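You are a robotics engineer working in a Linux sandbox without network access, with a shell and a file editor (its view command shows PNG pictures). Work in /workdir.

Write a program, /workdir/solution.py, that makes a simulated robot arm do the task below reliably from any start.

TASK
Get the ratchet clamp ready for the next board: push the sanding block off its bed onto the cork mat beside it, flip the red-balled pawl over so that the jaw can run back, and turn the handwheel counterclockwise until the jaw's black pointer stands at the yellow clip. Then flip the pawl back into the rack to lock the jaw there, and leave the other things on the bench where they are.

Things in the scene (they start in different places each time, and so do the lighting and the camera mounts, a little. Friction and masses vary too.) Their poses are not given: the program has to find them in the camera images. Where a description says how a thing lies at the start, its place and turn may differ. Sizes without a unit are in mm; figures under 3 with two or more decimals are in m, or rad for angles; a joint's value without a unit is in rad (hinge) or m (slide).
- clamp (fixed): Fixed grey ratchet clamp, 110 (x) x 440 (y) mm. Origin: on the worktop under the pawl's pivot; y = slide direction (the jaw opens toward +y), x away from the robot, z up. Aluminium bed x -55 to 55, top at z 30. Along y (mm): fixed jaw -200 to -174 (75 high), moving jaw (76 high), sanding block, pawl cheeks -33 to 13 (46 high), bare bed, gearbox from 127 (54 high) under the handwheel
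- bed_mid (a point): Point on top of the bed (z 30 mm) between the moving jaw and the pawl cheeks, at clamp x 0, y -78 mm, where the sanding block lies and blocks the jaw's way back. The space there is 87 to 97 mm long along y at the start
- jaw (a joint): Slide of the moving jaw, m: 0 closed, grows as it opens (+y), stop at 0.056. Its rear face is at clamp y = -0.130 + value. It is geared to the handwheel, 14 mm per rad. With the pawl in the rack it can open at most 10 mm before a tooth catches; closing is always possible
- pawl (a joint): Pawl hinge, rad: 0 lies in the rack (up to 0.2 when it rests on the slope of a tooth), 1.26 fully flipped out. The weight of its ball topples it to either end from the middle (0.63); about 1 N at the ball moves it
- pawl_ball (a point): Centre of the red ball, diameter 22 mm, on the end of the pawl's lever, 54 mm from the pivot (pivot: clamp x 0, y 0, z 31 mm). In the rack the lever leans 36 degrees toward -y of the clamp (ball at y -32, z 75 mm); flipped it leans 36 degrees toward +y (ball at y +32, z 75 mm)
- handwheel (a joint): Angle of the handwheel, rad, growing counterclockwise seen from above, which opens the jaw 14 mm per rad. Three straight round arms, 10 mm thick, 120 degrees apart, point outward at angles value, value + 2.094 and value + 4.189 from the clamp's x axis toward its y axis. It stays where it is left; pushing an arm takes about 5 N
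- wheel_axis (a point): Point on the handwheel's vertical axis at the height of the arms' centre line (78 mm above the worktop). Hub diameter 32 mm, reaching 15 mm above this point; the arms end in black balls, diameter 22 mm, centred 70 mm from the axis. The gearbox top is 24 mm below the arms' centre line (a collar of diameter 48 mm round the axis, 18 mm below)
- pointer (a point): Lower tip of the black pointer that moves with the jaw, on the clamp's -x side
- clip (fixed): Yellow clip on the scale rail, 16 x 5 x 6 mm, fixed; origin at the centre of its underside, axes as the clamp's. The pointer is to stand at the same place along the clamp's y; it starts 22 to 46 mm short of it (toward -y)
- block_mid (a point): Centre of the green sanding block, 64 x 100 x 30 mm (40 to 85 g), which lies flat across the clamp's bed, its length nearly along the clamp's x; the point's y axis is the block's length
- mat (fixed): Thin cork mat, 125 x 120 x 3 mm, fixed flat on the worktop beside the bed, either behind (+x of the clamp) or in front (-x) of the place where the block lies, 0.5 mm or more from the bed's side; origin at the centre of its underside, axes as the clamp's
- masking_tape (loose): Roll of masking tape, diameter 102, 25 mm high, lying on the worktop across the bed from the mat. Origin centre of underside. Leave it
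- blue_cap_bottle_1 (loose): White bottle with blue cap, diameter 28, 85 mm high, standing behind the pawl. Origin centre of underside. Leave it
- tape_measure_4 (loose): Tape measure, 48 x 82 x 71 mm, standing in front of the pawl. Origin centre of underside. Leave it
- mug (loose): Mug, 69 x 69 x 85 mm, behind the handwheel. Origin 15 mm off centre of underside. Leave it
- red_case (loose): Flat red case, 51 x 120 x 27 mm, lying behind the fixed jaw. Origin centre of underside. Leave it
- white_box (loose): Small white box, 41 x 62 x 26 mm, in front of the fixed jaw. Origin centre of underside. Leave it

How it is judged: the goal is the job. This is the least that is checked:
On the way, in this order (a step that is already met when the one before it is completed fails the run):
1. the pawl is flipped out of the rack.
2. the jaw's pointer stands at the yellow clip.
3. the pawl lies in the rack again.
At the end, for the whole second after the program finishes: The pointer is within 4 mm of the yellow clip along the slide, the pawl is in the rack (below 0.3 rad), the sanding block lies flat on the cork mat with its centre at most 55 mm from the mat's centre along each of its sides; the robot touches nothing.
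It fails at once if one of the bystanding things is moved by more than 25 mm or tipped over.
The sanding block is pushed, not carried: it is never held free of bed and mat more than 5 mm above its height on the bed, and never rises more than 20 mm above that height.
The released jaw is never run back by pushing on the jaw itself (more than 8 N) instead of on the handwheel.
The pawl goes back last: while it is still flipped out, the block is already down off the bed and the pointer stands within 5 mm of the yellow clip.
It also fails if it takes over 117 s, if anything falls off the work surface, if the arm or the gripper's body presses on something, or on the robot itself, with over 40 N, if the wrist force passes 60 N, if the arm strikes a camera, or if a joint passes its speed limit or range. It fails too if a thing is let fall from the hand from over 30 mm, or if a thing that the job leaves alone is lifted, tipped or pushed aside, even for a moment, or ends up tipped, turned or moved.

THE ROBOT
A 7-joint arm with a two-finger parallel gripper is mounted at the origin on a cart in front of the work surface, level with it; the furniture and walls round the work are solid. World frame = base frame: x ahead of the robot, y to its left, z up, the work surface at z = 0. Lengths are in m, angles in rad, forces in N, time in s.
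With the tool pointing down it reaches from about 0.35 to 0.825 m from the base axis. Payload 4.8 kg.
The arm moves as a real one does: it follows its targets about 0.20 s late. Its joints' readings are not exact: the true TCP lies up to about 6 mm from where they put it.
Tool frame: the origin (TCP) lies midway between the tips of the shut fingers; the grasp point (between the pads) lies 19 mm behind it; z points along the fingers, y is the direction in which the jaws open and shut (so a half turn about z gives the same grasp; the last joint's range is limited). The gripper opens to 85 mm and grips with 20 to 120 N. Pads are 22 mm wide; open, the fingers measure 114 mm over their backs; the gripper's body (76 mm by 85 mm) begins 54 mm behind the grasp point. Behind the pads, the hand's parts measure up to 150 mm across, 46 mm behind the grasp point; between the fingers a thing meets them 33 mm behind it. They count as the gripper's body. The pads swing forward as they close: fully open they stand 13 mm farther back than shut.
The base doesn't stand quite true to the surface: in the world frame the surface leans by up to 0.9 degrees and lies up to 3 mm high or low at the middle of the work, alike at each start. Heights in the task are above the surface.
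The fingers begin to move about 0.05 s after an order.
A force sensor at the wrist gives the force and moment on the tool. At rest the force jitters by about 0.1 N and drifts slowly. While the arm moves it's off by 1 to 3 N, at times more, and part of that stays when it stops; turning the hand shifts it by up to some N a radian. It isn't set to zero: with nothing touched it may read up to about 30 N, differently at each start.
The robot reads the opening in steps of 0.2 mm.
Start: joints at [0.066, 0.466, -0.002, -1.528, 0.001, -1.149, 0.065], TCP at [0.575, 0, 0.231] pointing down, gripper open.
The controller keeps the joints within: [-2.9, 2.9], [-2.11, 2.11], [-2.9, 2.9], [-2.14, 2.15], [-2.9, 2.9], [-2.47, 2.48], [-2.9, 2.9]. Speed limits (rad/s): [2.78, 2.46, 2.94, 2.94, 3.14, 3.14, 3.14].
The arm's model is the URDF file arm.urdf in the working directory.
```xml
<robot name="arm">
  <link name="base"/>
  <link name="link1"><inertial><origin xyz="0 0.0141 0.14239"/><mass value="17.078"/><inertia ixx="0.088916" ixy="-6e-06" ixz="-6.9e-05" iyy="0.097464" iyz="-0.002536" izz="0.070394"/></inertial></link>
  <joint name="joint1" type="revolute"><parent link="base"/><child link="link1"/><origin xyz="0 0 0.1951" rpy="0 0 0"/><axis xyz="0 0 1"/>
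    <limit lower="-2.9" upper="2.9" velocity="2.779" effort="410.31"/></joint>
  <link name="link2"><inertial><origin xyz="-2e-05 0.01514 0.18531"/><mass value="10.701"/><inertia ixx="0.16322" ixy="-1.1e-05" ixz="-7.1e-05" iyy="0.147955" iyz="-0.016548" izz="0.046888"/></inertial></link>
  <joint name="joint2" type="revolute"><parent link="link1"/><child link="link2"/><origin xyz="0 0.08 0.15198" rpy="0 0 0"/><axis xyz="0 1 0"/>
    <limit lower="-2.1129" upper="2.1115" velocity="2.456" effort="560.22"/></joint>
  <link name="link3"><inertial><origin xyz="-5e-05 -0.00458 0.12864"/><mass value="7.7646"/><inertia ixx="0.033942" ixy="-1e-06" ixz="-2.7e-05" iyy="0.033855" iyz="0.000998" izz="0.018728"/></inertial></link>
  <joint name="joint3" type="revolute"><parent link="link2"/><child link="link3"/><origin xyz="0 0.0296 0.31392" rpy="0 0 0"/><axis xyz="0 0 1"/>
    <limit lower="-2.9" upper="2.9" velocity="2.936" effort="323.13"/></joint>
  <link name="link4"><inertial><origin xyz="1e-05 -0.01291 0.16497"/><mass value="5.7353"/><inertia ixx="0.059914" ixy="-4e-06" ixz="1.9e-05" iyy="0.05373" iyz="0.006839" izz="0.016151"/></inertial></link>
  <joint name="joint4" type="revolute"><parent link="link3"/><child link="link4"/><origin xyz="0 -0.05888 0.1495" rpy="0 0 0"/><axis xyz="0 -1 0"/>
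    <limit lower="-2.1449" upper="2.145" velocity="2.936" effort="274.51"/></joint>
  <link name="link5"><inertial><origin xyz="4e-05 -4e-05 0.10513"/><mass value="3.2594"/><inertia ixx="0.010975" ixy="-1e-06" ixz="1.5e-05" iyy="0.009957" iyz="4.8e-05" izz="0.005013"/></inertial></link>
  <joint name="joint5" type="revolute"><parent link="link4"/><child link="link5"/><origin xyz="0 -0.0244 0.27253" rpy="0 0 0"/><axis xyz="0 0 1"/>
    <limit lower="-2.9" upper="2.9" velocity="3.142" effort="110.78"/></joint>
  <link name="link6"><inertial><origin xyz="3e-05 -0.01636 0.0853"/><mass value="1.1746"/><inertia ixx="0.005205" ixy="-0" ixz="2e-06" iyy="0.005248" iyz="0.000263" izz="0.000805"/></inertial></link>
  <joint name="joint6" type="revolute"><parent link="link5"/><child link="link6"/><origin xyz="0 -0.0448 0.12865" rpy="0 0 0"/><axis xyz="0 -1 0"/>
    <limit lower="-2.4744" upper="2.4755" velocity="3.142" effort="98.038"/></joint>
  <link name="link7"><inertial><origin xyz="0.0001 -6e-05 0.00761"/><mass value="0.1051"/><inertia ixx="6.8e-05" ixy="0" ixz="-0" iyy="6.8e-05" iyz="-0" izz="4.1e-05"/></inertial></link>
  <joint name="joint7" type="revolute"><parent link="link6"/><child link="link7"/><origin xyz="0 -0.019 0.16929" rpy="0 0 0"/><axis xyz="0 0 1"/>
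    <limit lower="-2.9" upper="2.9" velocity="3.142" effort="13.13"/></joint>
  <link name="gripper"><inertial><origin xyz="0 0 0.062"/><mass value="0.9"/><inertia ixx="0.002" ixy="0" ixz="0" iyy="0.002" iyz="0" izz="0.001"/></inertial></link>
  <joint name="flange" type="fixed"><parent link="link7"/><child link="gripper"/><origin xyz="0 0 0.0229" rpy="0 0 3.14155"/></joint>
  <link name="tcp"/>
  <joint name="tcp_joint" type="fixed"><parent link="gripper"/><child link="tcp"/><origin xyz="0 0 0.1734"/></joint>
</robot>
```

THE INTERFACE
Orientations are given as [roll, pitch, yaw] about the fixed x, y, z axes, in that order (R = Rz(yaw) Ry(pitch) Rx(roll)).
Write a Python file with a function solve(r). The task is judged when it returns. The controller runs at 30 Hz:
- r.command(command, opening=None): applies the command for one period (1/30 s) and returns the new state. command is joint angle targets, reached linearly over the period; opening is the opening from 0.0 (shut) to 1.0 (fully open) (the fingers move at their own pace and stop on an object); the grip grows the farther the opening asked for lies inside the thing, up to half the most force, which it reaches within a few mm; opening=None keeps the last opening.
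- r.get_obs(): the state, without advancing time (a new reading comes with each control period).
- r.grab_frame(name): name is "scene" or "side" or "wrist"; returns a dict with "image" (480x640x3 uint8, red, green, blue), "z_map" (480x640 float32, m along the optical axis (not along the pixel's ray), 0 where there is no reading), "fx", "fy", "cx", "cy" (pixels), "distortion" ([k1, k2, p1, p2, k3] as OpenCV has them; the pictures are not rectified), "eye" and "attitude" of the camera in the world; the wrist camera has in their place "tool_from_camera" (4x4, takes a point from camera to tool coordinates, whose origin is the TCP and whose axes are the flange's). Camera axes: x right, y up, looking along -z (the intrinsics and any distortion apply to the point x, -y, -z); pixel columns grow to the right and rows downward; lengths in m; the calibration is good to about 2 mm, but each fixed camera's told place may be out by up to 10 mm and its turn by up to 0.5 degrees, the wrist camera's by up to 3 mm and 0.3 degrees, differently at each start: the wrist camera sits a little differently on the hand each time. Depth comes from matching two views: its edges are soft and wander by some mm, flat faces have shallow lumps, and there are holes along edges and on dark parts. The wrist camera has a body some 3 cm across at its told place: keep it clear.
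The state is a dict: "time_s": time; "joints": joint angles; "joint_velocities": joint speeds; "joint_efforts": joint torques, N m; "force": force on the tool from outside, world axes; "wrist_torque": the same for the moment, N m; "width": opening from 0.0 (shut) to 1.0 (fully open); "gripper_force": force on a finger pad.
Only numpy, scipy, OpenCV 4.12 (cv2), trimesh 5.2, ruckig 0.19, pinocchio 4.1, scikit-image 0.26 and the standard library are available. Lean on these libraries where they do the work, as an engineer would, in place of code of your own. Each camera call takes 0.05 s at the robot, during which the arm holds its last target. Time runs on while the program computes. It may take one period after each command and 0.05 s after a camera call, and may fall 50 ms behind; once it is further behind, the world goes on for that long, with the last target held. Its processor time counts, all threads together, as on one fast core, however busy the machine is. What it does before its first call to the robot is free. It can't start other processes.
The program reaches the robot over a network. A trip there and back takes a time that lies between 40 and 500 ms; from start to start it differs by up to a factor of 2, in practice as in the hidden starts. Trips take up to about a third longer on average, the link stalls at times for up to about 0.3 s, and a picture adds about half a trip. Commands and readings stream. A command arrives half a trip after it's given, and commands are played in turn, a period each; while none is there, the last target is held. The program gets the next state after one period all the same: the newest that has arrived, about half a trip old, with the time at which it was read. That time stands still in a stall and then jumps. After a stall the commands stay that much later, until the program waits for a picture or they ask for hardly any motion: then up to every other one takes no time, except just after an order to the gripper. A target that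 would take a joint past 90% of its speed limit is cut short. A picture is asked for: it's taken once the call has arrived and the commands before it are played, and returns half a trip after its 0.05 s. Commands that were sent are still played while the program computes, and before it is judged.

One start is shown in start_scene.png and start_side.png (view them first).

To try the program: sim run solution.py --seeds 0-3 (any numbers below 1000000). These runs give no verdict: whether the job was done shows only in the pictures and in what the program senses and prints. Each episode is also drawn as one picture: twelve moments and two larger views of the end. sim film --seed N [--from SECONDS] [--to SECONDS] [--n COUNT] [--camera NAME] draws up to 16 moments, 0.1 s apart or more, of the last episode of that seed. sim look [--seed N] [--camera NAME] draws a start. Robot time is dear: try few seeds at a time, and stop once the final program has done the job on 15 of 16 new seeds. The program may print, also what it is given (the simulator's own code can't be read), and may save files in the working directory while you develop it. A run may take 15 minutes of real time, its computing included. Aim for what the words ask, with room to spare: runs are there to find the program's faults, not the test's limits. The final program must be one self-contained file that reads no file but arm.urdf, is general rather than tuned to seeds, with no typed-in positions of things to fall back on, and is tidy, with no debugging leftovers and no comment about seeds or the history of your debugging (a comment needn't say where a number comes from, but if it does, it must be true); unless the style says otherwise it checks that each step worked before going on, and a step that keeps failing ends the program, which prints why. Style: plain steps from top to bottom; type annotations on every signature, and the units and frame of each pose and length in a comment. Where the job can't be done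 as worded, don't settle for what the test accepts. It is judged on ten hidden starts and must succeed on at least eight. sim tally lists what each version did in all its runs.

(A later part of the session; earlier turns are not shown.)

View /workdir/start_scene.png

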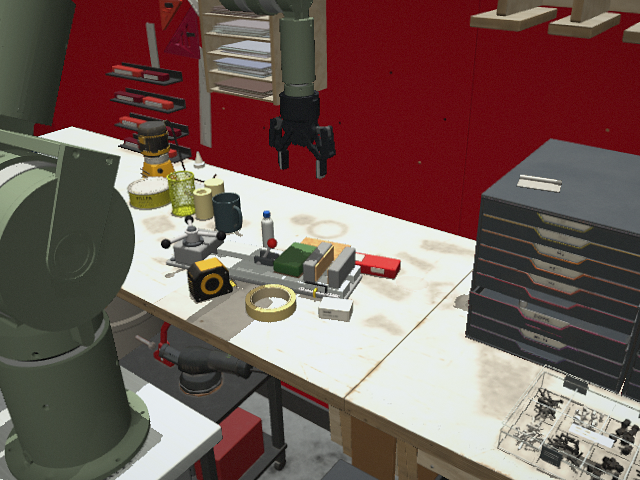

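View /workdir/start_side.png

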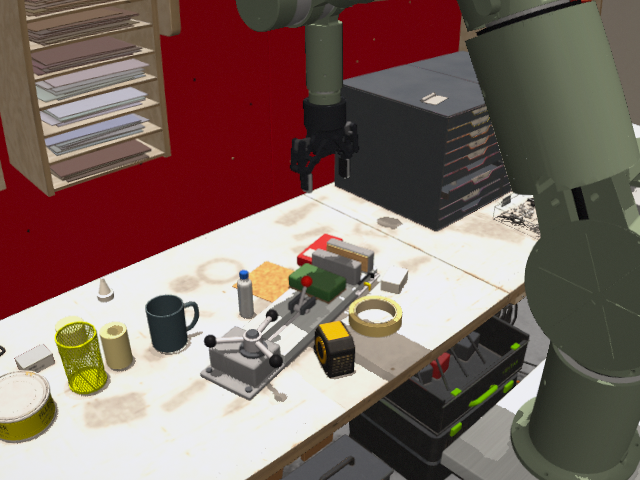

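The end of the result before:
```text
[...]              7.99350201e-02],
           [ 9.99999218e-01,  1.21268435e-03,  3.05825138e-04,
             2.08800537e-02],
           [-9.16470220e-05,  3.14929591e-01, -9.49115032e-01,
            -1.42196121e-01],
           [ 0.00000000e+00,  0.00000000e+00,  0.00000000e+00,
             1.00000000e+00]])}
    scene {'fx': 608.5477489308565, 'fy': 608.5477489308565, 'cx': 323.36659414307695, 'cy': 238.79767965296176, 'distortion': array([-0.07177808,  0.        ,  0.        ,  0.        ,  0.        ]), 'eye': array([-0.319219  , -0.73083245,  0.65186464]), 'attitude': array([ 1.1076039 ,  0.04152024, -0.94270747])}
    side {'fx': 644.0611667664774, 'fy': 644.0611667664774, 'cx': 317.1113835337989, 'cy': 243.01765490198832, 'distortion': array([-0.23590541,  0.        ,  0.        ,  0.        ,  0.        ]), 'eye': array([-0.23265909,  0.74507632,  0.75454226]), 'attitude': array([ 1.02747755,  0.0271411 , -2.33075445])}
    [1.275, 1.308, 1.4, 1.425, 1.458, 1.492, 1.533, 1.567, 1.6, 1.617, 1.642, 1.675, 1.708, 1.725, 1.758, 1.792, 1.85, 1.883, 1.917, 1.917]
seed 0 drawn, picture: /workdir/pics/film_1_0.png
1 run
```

```bash
cd /workdir; cat > base.py <<'E'
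import numpy as np, cv2, pinocchio as pin
from scipy.spatial.transform import Rotation
MODEL=pin.buildModelFromUrdf("arm.urdf"); DATA=MODEL.createData(); TCP=MODEL.getFrameId("tcp")
def fk(q):
    pin.framesForwardKinematics(MODEL,DATA,np.asarray(q,float)); return DATA.oMf[TCP].homogeneous.copy()
def ik(T,q):
    q=q.copy()
    for _ in range(100):
        C=fk(q); e=np.r_[T[:3,3]-C[:3,3],pin.log3(T[:3,:3]@C[:3,:3].T)]
        if np.linalg.norm(e)<1e-6: break
        J=pin.computeFrameJacobian(MODEL,DATA,q,TCP,pin.LOCAL_WORLD_ALIGNED)[:,[0,1,3,4,5,6]]
        d=np.linalg.solve(J.T@J+1e-6*np.eye(6),J.T@e); q[[0,1,3,4,5,6]]+=d*min(1,0.3/abs(d).max())
    return q
def cloud(f,T):
    K=np.array([[f['fx'],0,f['cx']],[0,f['fy'],f['cy']],[0,0,1]])
    u,v=np.meshgrid(np.arange(640.),np.arange(480.))
    n=cv2.undistortPoints(np.dstack([u,v]).reshape(-1,1,2),K,f['distortion']).reshape(480,640,2)
    z=f['z_map']; p=np.dstack([n[...,0]*z,-n[...,1]*z,-z])
    return p@T[:3,:3].T+T[:3,3]
def pose(p,yaw,tilt=0):
    T=np.eye(4); T[:3,:3]=Rotation.from_euler('z',yaw).as_matrix()@Rotation.from_euler('y',-tilt).as_matrix()@np.diag([1,-1,-1]); T[:3,3]=p; return T
E
python -c "
from base import *
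import pickle
d=pickle.load(open('data/p0.pkl','rb')); f=d['wrist']; T=fk(d['obs']['joints']); print(T)
P=cloud(f,T@f['tool_from_camera'])
h=cv2.applyColorMap(np.clip((P[...,2]+.01)/.11*255,0,255).astype('u1'),cv2.COLORMAP_TURBO); h[f['z_map']==0]=0
cv2.imwrite('m.png',cv2.resize(np.hstack([f['image'][...,::-1],h]),None,fx=1.5,fy=1.5))
for u,v in [(357,240),(142,207),(400,230),(320,112),(100,300),(520,80)]: print(P[v,u])
"
```

View /workdir/m.png

```text
[[ 9.99998842e-01  1.46739553e-04 -1.51471386e-03  5.74521784e-01]
 [ 1.46745763e-04 -9.99999989e-01  3.98875696e-06  8.01609086e-05]
 [-1.51471326e-03 -4.21103018e-06 -9.99998853e-01  2.30593785e-01]
 [ 0.00000000e+00  0.00000000e+00  0.00000000e+00  1.00000000e+00]]
[ 0.56225215 -0.05981912  0.08224588]
[0.59568714 0.12838689 0.09254036]
[ 0.56346027 -0.10657418  0.05304989]
[ 0.67138129 -0.025079    0.09599171]
[0.45790514 0.249848   0.00243266]
[ 0.70951619 -0.23543459 -0.00552789]
```

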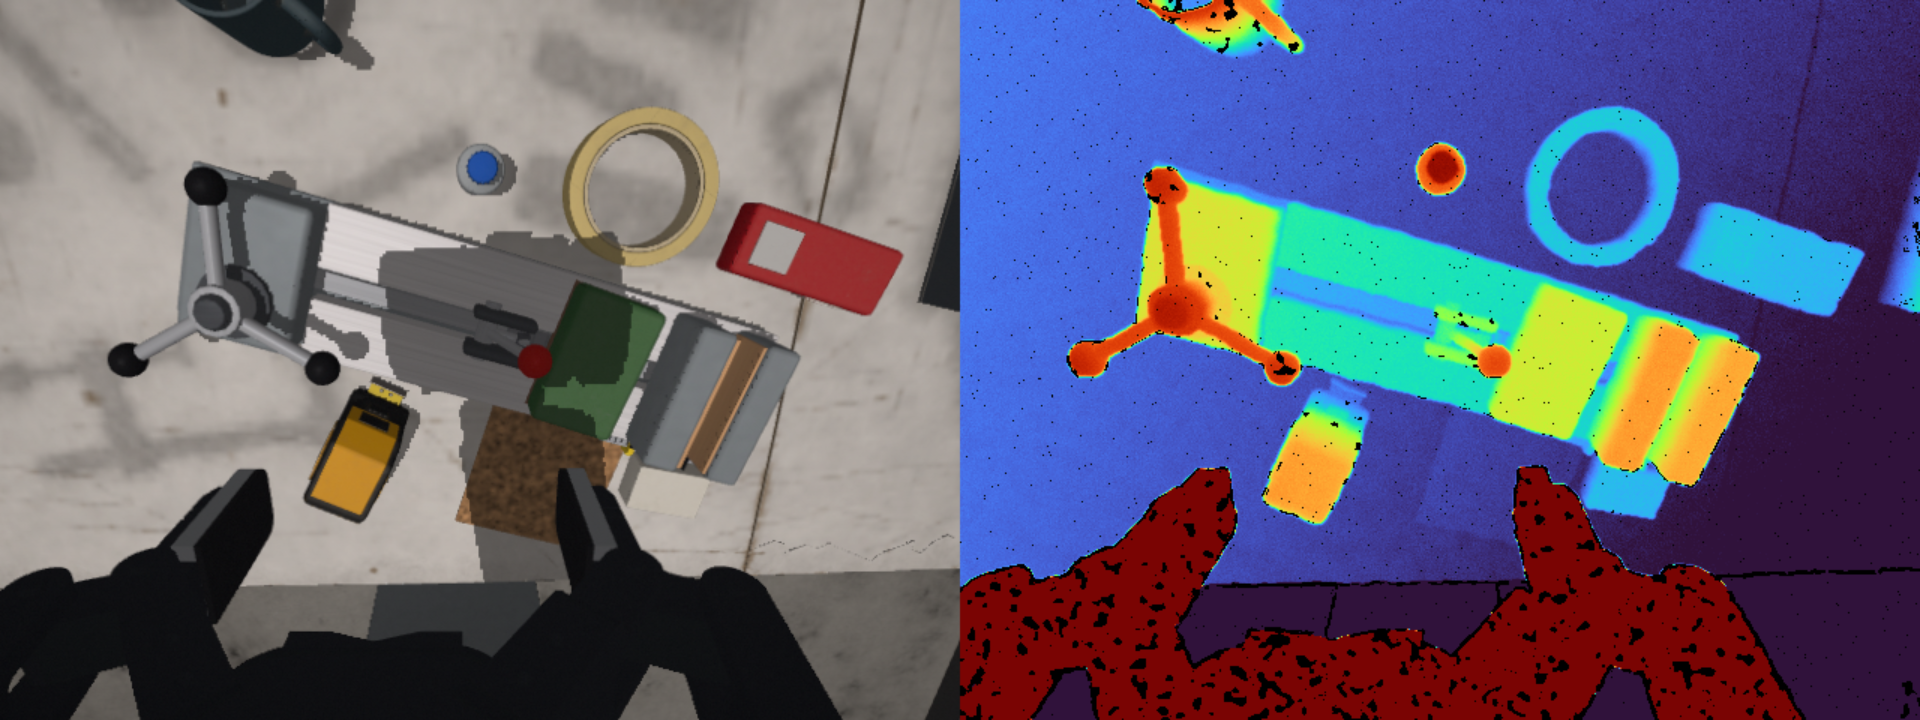

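```bash
cd /workdir; cat > probe1.py <<'E'
import pickle,sys
exec(open('/workdir/base.py').read()) if False else None
E
cat base.py > probe1.py; cat >> probe1.py <<'E'
import pickle
def solve(r):
    q=r.get_obs()['joints'].copy(); out=[]; st={'q':q,'p':fk(q)[:3,3],'yaw':0.}
    def go(p,yaw,op):
        p0,y0=st['p'],st['yaw']; n=int(30*max(.6,np.linalg.norm(p-p0)/.15,abs(yaw-y0)/1.0))
        for i in range(1,n+1):
            s=i/n; s=s**3*(10-15*s+6*s*s); st['q']=ik(pose(p0+s*(p-p0),y0+s*(yaw-y0)),st['q']); r.command(st['q'],op)
        st['p'],st['yaw']=p,yaw
        for i in range(15): r.command(st['q'])
    def look():
        f=r.grab_frame('wrist'); o=r.get_obs(); f['q']=o['joints']; f['qc']=st['q']; out.append(f); print(o['time_s'],np.round((o['joints']-st['q'])*1e3,2)); return f
    f=look(); P=cloud(f,fk(f['q'])@f['tool_from_camera']); im=f['image'].astype(float); R,G,B=im.transpose(2,0,1); ok=f['z_map']>0
    ball=np.median(P[ok&(R>2*G)&(R>2*B)&(P[...,2]>.06)&(P[...,2]<.1)&(G<1.3*B+5)],0)
    blk=np.mean(P[ok&(G>1.2*R)&(G>1.3*B)&(P[...,2]>.045)&(P[...,2]<.07)],0)
    m=ok&(abs(P[...,2]-.03)<.008)&(np.linalg.norm(P[...,:2]-ball[:2]-[0,.09],axis=2)<.06)
    hub=ok&(P[...,2]>.075)&(P[...,2]<.11)&(np.linalg.norm(P[...,:2]-ball[:2]-[0,.19],axis=2)<.13)&(np.linalg.norm(P[...,:2]-ball[:2],axis=2)>.17)
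    d=ball-blk; yaw=np.arctan2(d[1],d[0])-np.pi/2; print(ball,blk,yaw)
    Rz=Rotation.from_euler('z',yaw).as_matrix(); o=np.r_[ball[:2],0]+Rz@[0,.032,0]
    go(o+Rz@[-.08,0,.25],yaw,1.); look()
    go(o+Rz@[-.09,-.06,.13],yaw-np.pi/2,1.); look()
    go(o+Rz@[-.12,-.06,.12],yaw-np.pi/2,0.); look()
    go(o+Rz@[0,.03,.15],yaw-np.pi/2,0.); look()
    go(o+Rz@[-.06,.16,.16],yaw,1.); look()
    out.append(r.grab_frame('side'))
    pickle.dump(out,open('data/p1_%d.pkl'%int(ball[0]*1e4),'wb'))
E
sim run probe1.py --seeds 0-1; ls data
```

```text
seed 0: ran (12.55 s, 0.1 s of it while the program computed)
  peaks (forces smoothed over 0.04 s; joint_speed as a share of its limit): {'wrist_N': 1.31, 'joint_speed': 0.53}
  printed:
    0.325 [ 0.    0.   -0.01 -0.    0.    0.01 -0.01]
    [ 0.56065894 -0.05943755  0.07849603] [ 0.55042162 -0.10529031  0.05184013] -0.21966261593604397
    1.975 [ 0.04  5.93 -0.03  0.79  0.39 -0.16 -0.1 ]
    4.4917 [ 0.03 -0.3  -0.02  0.36  0.03 -0.02 -0.05]
    6.0917 [-0.1  -2.64 -0.02  0.35  0.04  0.04  0.  ]
    8.125 [-0.14 -0.56  0.   -0.48 -0.1   0.22  0.01]
    10.6417 [-0.36 -0.54 -0.    0.75 -0.04  0.01  0.14]
seed 1: ran (11.99 s, 0.08 s of it while the program computed)
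  peaks (forces smoothed over 0.04 s; joint_speed as a share of its limit): {'wrist_N': 1.35, 'joint_speed': 0.53}
  printed:
    0.275 [ 0.   -0.    0.    0.   -0.01 -0.    0.  ]
    [0.58923289 0.02159137 0.08269482] [ 0.59994832 -0.03049659  0.05303669] 0.2028873839037657
    1.825 [-1.31  4.17 -0.03  0.7   0.34 -0.17  0.1 ]
    4.3083 [ 0.17 -0.08  0.01  0.22 -0.06 -0.   -0.16]
    5.825 [ 0.06 -2.27 -0.01 -0.08 -0.05  0.04  0.07]
    7.75 [-0.48  0.65  0.01 -0.51 -0.12  0.23 -0.08]
    10.1833 [-0.44 -0.71 -0.    0.74  0.03 -0.63  0.18]
seed 0 drawn, picture: /workdir/pics/film_3_0.png
seed 1 drawn, picture: /workdir/pics/film_3_1.png
2 run
p0.pkl
p1_5606.pkl
p1_5892.pkl
```

```bash
cd /workdir; python -c "
from base import *
import pickle
for k,n in enumerate(['5606','5892']):
  d=pickle.load(open(f'data/p1_{n}.pkl','rb'))
  im=[f['image'][...,::-1] for f in d[1:7]]
  cv2.imwrite(f'm{k}.png',np.vstack([np.hstack(im[:3]),np.hstack(im[3:])]))
"
```

View /workdir/m0.png

View /workdir/m1.png

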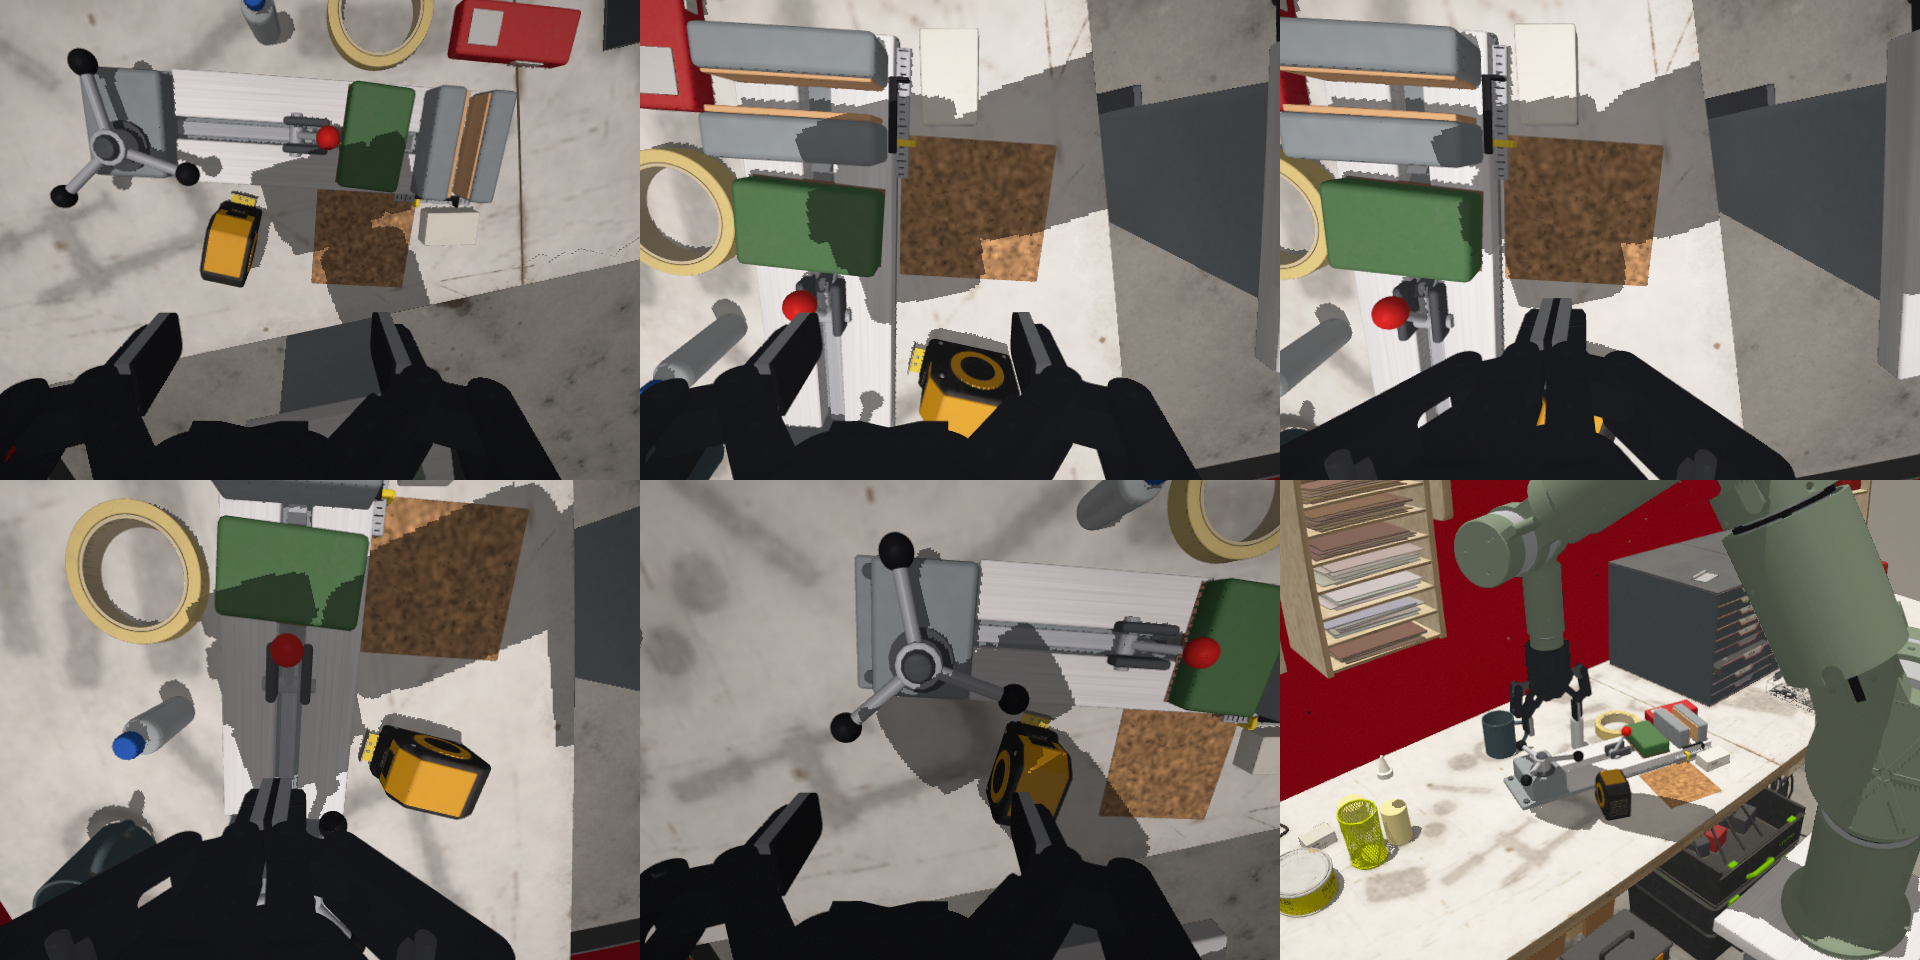

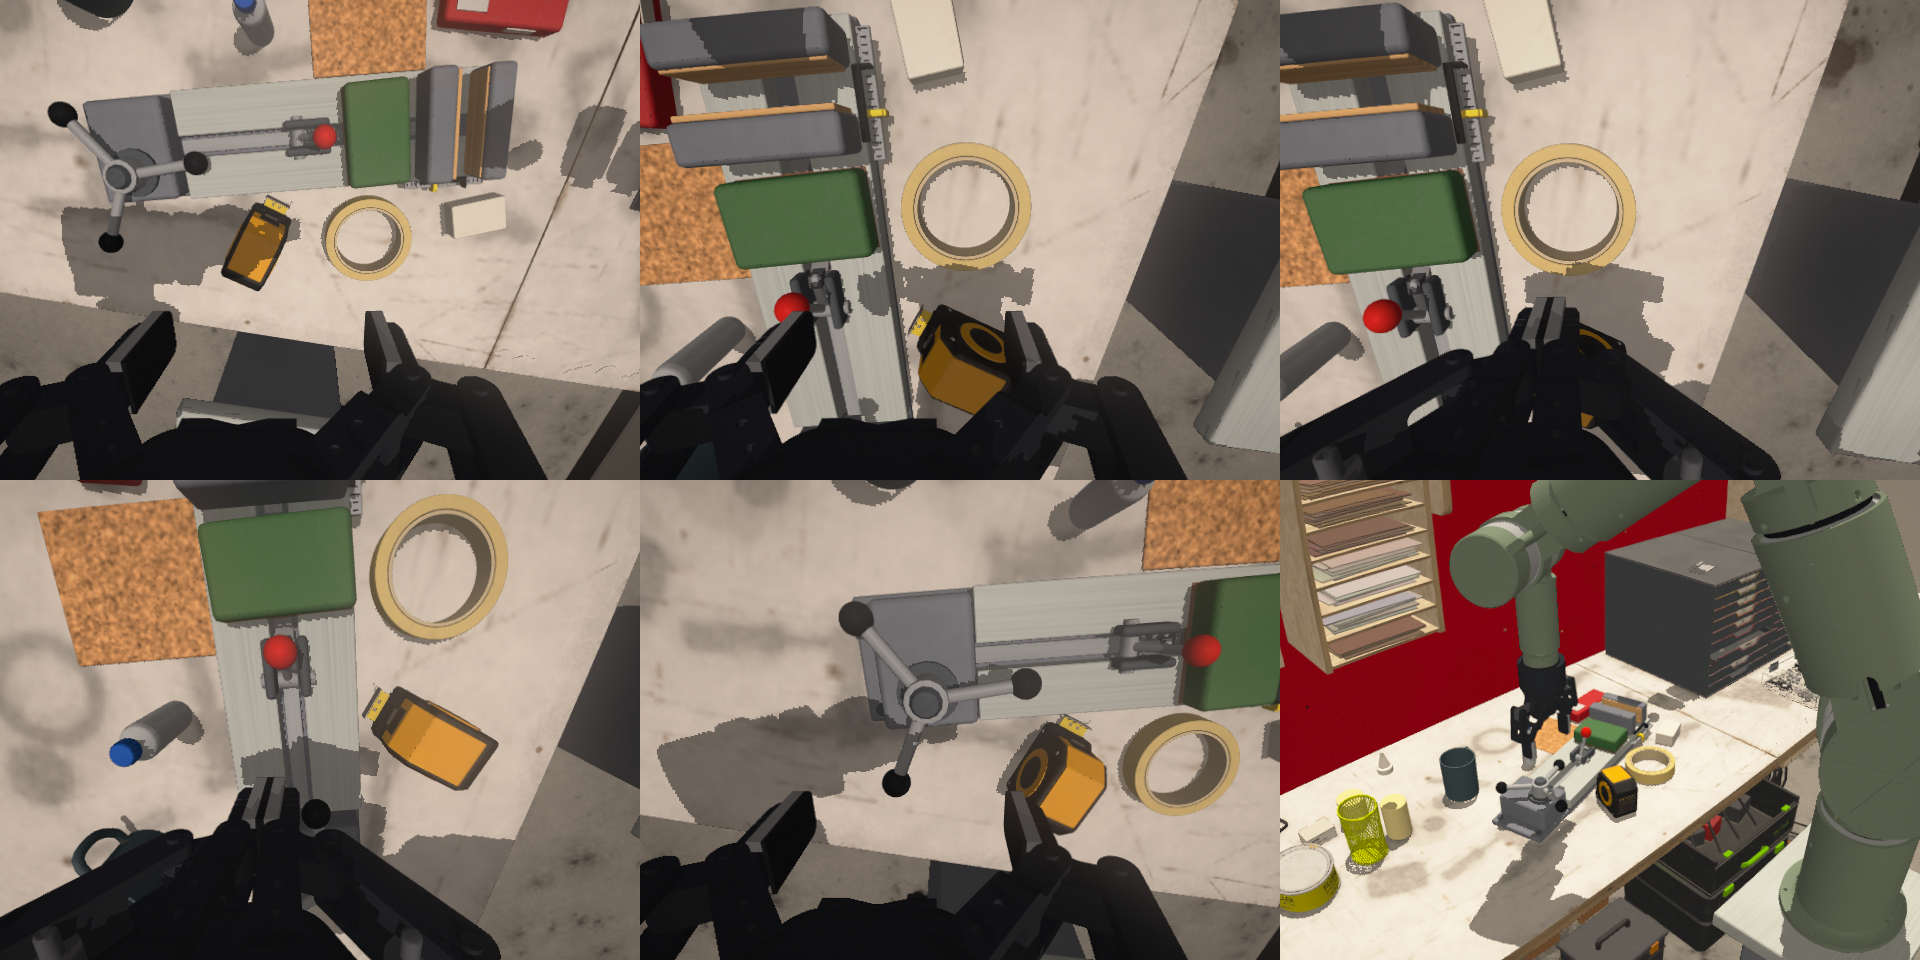

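```bash
cd /workdir; cat > an.py <<'E'
from base import *
import pickle
from scipy import ndimage as ni
def plane(P,ok):
    p=P[ok&(abs(P[...,2])<.02)][::7]; A=np.c_[p[:,:2],np.ones(len(p))]; k=np.ones(len(p),bool)
    for t in (.006,.003,.002,.0015,.0015):
        c=np.linalg.lstsq(A[k],p[k,2],rcond=None)[0]; k=abs(A@c-p[:,2])<t
    return c
rows=[];z=[]
for n in ['5606','5892']:
  d=pickle.load(open(f'data/p1_{n}.pkl','rb')); fr=None; row=[]
  for i,f in enumerate(d[:6]):
    P=cloud(f,fk(f['q'])@f['tool_from_camera']); ok=f['z_map']>0; c=plane(P,ok); P[...,2]-=P[...,:2]@c[:2]+c[2]
    R,G,B=f['image'].astype(float).transpose(2,0,1); h=P[...,2]
    ball=np.mean(P[ok&(R>2*G)&(R>2*B)&(h>.06)&(h<.1)&(G<1.3*B+5)],0)
    print(n,i,c.round(4),c@[.57,0,1],ball)
    if i==0:
      m=ni.binary_opening(ok&(abs(h-.03)<.004),iterations=2)&(np.linalg.norm(P[...,:2]-ball[:2]-[0,.05],axis=2)<.13)
      l,k=ni.label(m); s=np.bincount(l.ravel()); s[0]=0; o=np.argsort(-s)[:2]
      (cx,cy),wh,a=cv2.minAreaRect(P[np.isin(l,o)][:,:2].astype('f4')); yaw=(np.radians(a)+np.pi/4)%(np.pi/2)-np.pi/4; print(wh,yaw)
      Rz=Rotation.from_euler('z',yaw).as_matrix(); org=np.r_[ball[:2],0]+Rz@[0,.032,0]
    L=(P-org)@Rz
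    if i in(0,2,5):
      img=np.zeros((400,540,3),'u1'); hm=np.zeros((400,540)); m=ok&(h<.11); p=L[m]; col=f['image'][m][:,::-1]; o=np.argsort(p[:,2]); p=p[o]; col=col[o]
      u=np.round(270-p[:,1]*1e3).astype(int); v=np.round(200-p[:,0]*1e3).astype(int); k=(u>=0)&(u<540)&(v>=0)&(v<400)
      img[v[k],u[k]]=col[k]; hm[v[k],u[k]]=p[k,2]
      hc=cv2.applyColorMap(np.clip(hm/.1*255,0,255).astype('u1'),cv2.COLORMAP_TURBO)
      for x in (img,hc): x[200,::3]=255; x[::3,270]=255; x[145,::6]=255; x[255,::6]=255; x[::6,400]=255;x[::6,143]=255
      row.append(np.vstack([img,hc]))
    if i in (2,3):
      u0=200 if i==2 else 160
      hc=cv2.applyColorMap(np.clip(h/.08*255,0,255).astype('u1'),cv2.COLORMAP_TURBO); hc[~ok]=0
      z.append(np.vstack([cv2.resize(x[40:190,u0:u0+90],None,fx=5,fy=5,interpolation=0) for x in (f['image'][...,::-1],hc)]))
      m=ok&(R>1.8*B)&(G>1.8*B)&(G>.75*R)&(abs(L[...,0]+.06)<.015)&(abs(L[...,1]+.15)<.05); print('clip',m.sum(),np.percentile(L[m],[5,50,95],axis=0).round(4).T)
    if i in(0,1,5):
      m=ok&(h>.089)&(L[...,1]>.12)&(L[...,1]<.21)&(abs(L[...,0])<.05)&(h<.11); print('hub',np.median(L[m],0))
  rows.append(np.hstack(row))
cv2.imwrite('m0.png',np.vstack(rows)); cv2.imwrite('m1.png',np.hstack(z))
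E
python an.py
```

View /workdir/m0.png

View /workdir/m1.png

```text
5606 0 [ 0.0113  0.0217 -0.0086] -0.002111466616541805 [ 0.56010971 -0.05979653  0.0802805 ]
(0.1804073005914688, 0.11035680025815964) -0.2901913481804841
hub [-0.02161227  0.16064223  0.09080095]
5606 1 [ 0.0116  0.0218 -0.008 ] -0.0013875640444964915 [ 0.55758856 -0.05946704  0.0807175 ]
hub [-0.02328979  0.16065673  0.09094688]
5606 2 [ 0.0146  0.015  -0.0095] -0.0011374000091950286 [ 0.55343747 -0.06064363  0.07946113]
clip 141 [[-0.0724 -0.0673 -0.0608]
 [-0.1411 -0.139  -0.1366]
 [ 0.0095  0.0232  0.0258]]
5606 3 [ 0.0152  0.014  -0.0095] -0.0008393809040302836 [ 0.55248298 -0.05776587  0.07928102]
clip 181 [[-0.073  -0.0683 -0.0609]
 [-0.1413 -0.139  -0.1362]
 [ 0.0073  0.0235  0.026 ]]
5606 4 [ 0.0175  0.0148 -0.0107] -0.0007315680476558308 [ 0.55853692 -0.05581366  0.08084315]
5606 5 [ 0.0114  0.0224 -0.0092] -0.002685598980980932 [ 0.5582162  -0.05559211  0.07965929]
hub [-0.02415719  0.1623443   0.09081555]
5892 0 [ 0.0116  0.0188 -0.01  ] -0.003392817781183121 [0.58872404 0.02182707 0.08391016]
(0.11025522649288177, 0.2331146001815796) 0.2711801397123581
hub [-0.02180516  0.15762161  0.09087849]
5892 1 [ 0.0098  0.0193 -0.0092] -0.0036461647334751967 [0.58707577 0.02317885 0.08346255]
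hub [-0.0226951   0.15845148  0.09109552]
5892 2 [ 0.0148  0.0165 -0.0113] -0.0028371310989251004 [0.58721252 0.01813987 0.08229722]
clip 154 [[-0.0686 -0.063  -0.0569]
 [-0.1546 -0.1517 -0.1495]
 [ 0.0088  0.0238  0.0259]]
5892 3 [ 0.0128  0.0158 -0.0105] -0.003200624014786149 [0.58418041 0.02082643 0.08255098]
clip 195 [[-0.0697 -0.0643 -0.0571]
 [-0.1536 -0.1511 -0.1491]
 [ 0.0154  0.0239  0.0259]]
5892 4 [ 0.0159  0.0175 -0.0114] -0.0023487967518959017 [0.58889327 0.02493299 0.08446391]
5892 5 [ 0.0111  0.02   -0.0102] -0.003899980511761234 [0.58642077 0.02755134 0.08350121]
hub [-0.02185356  0.16020648  0.09094813]
```

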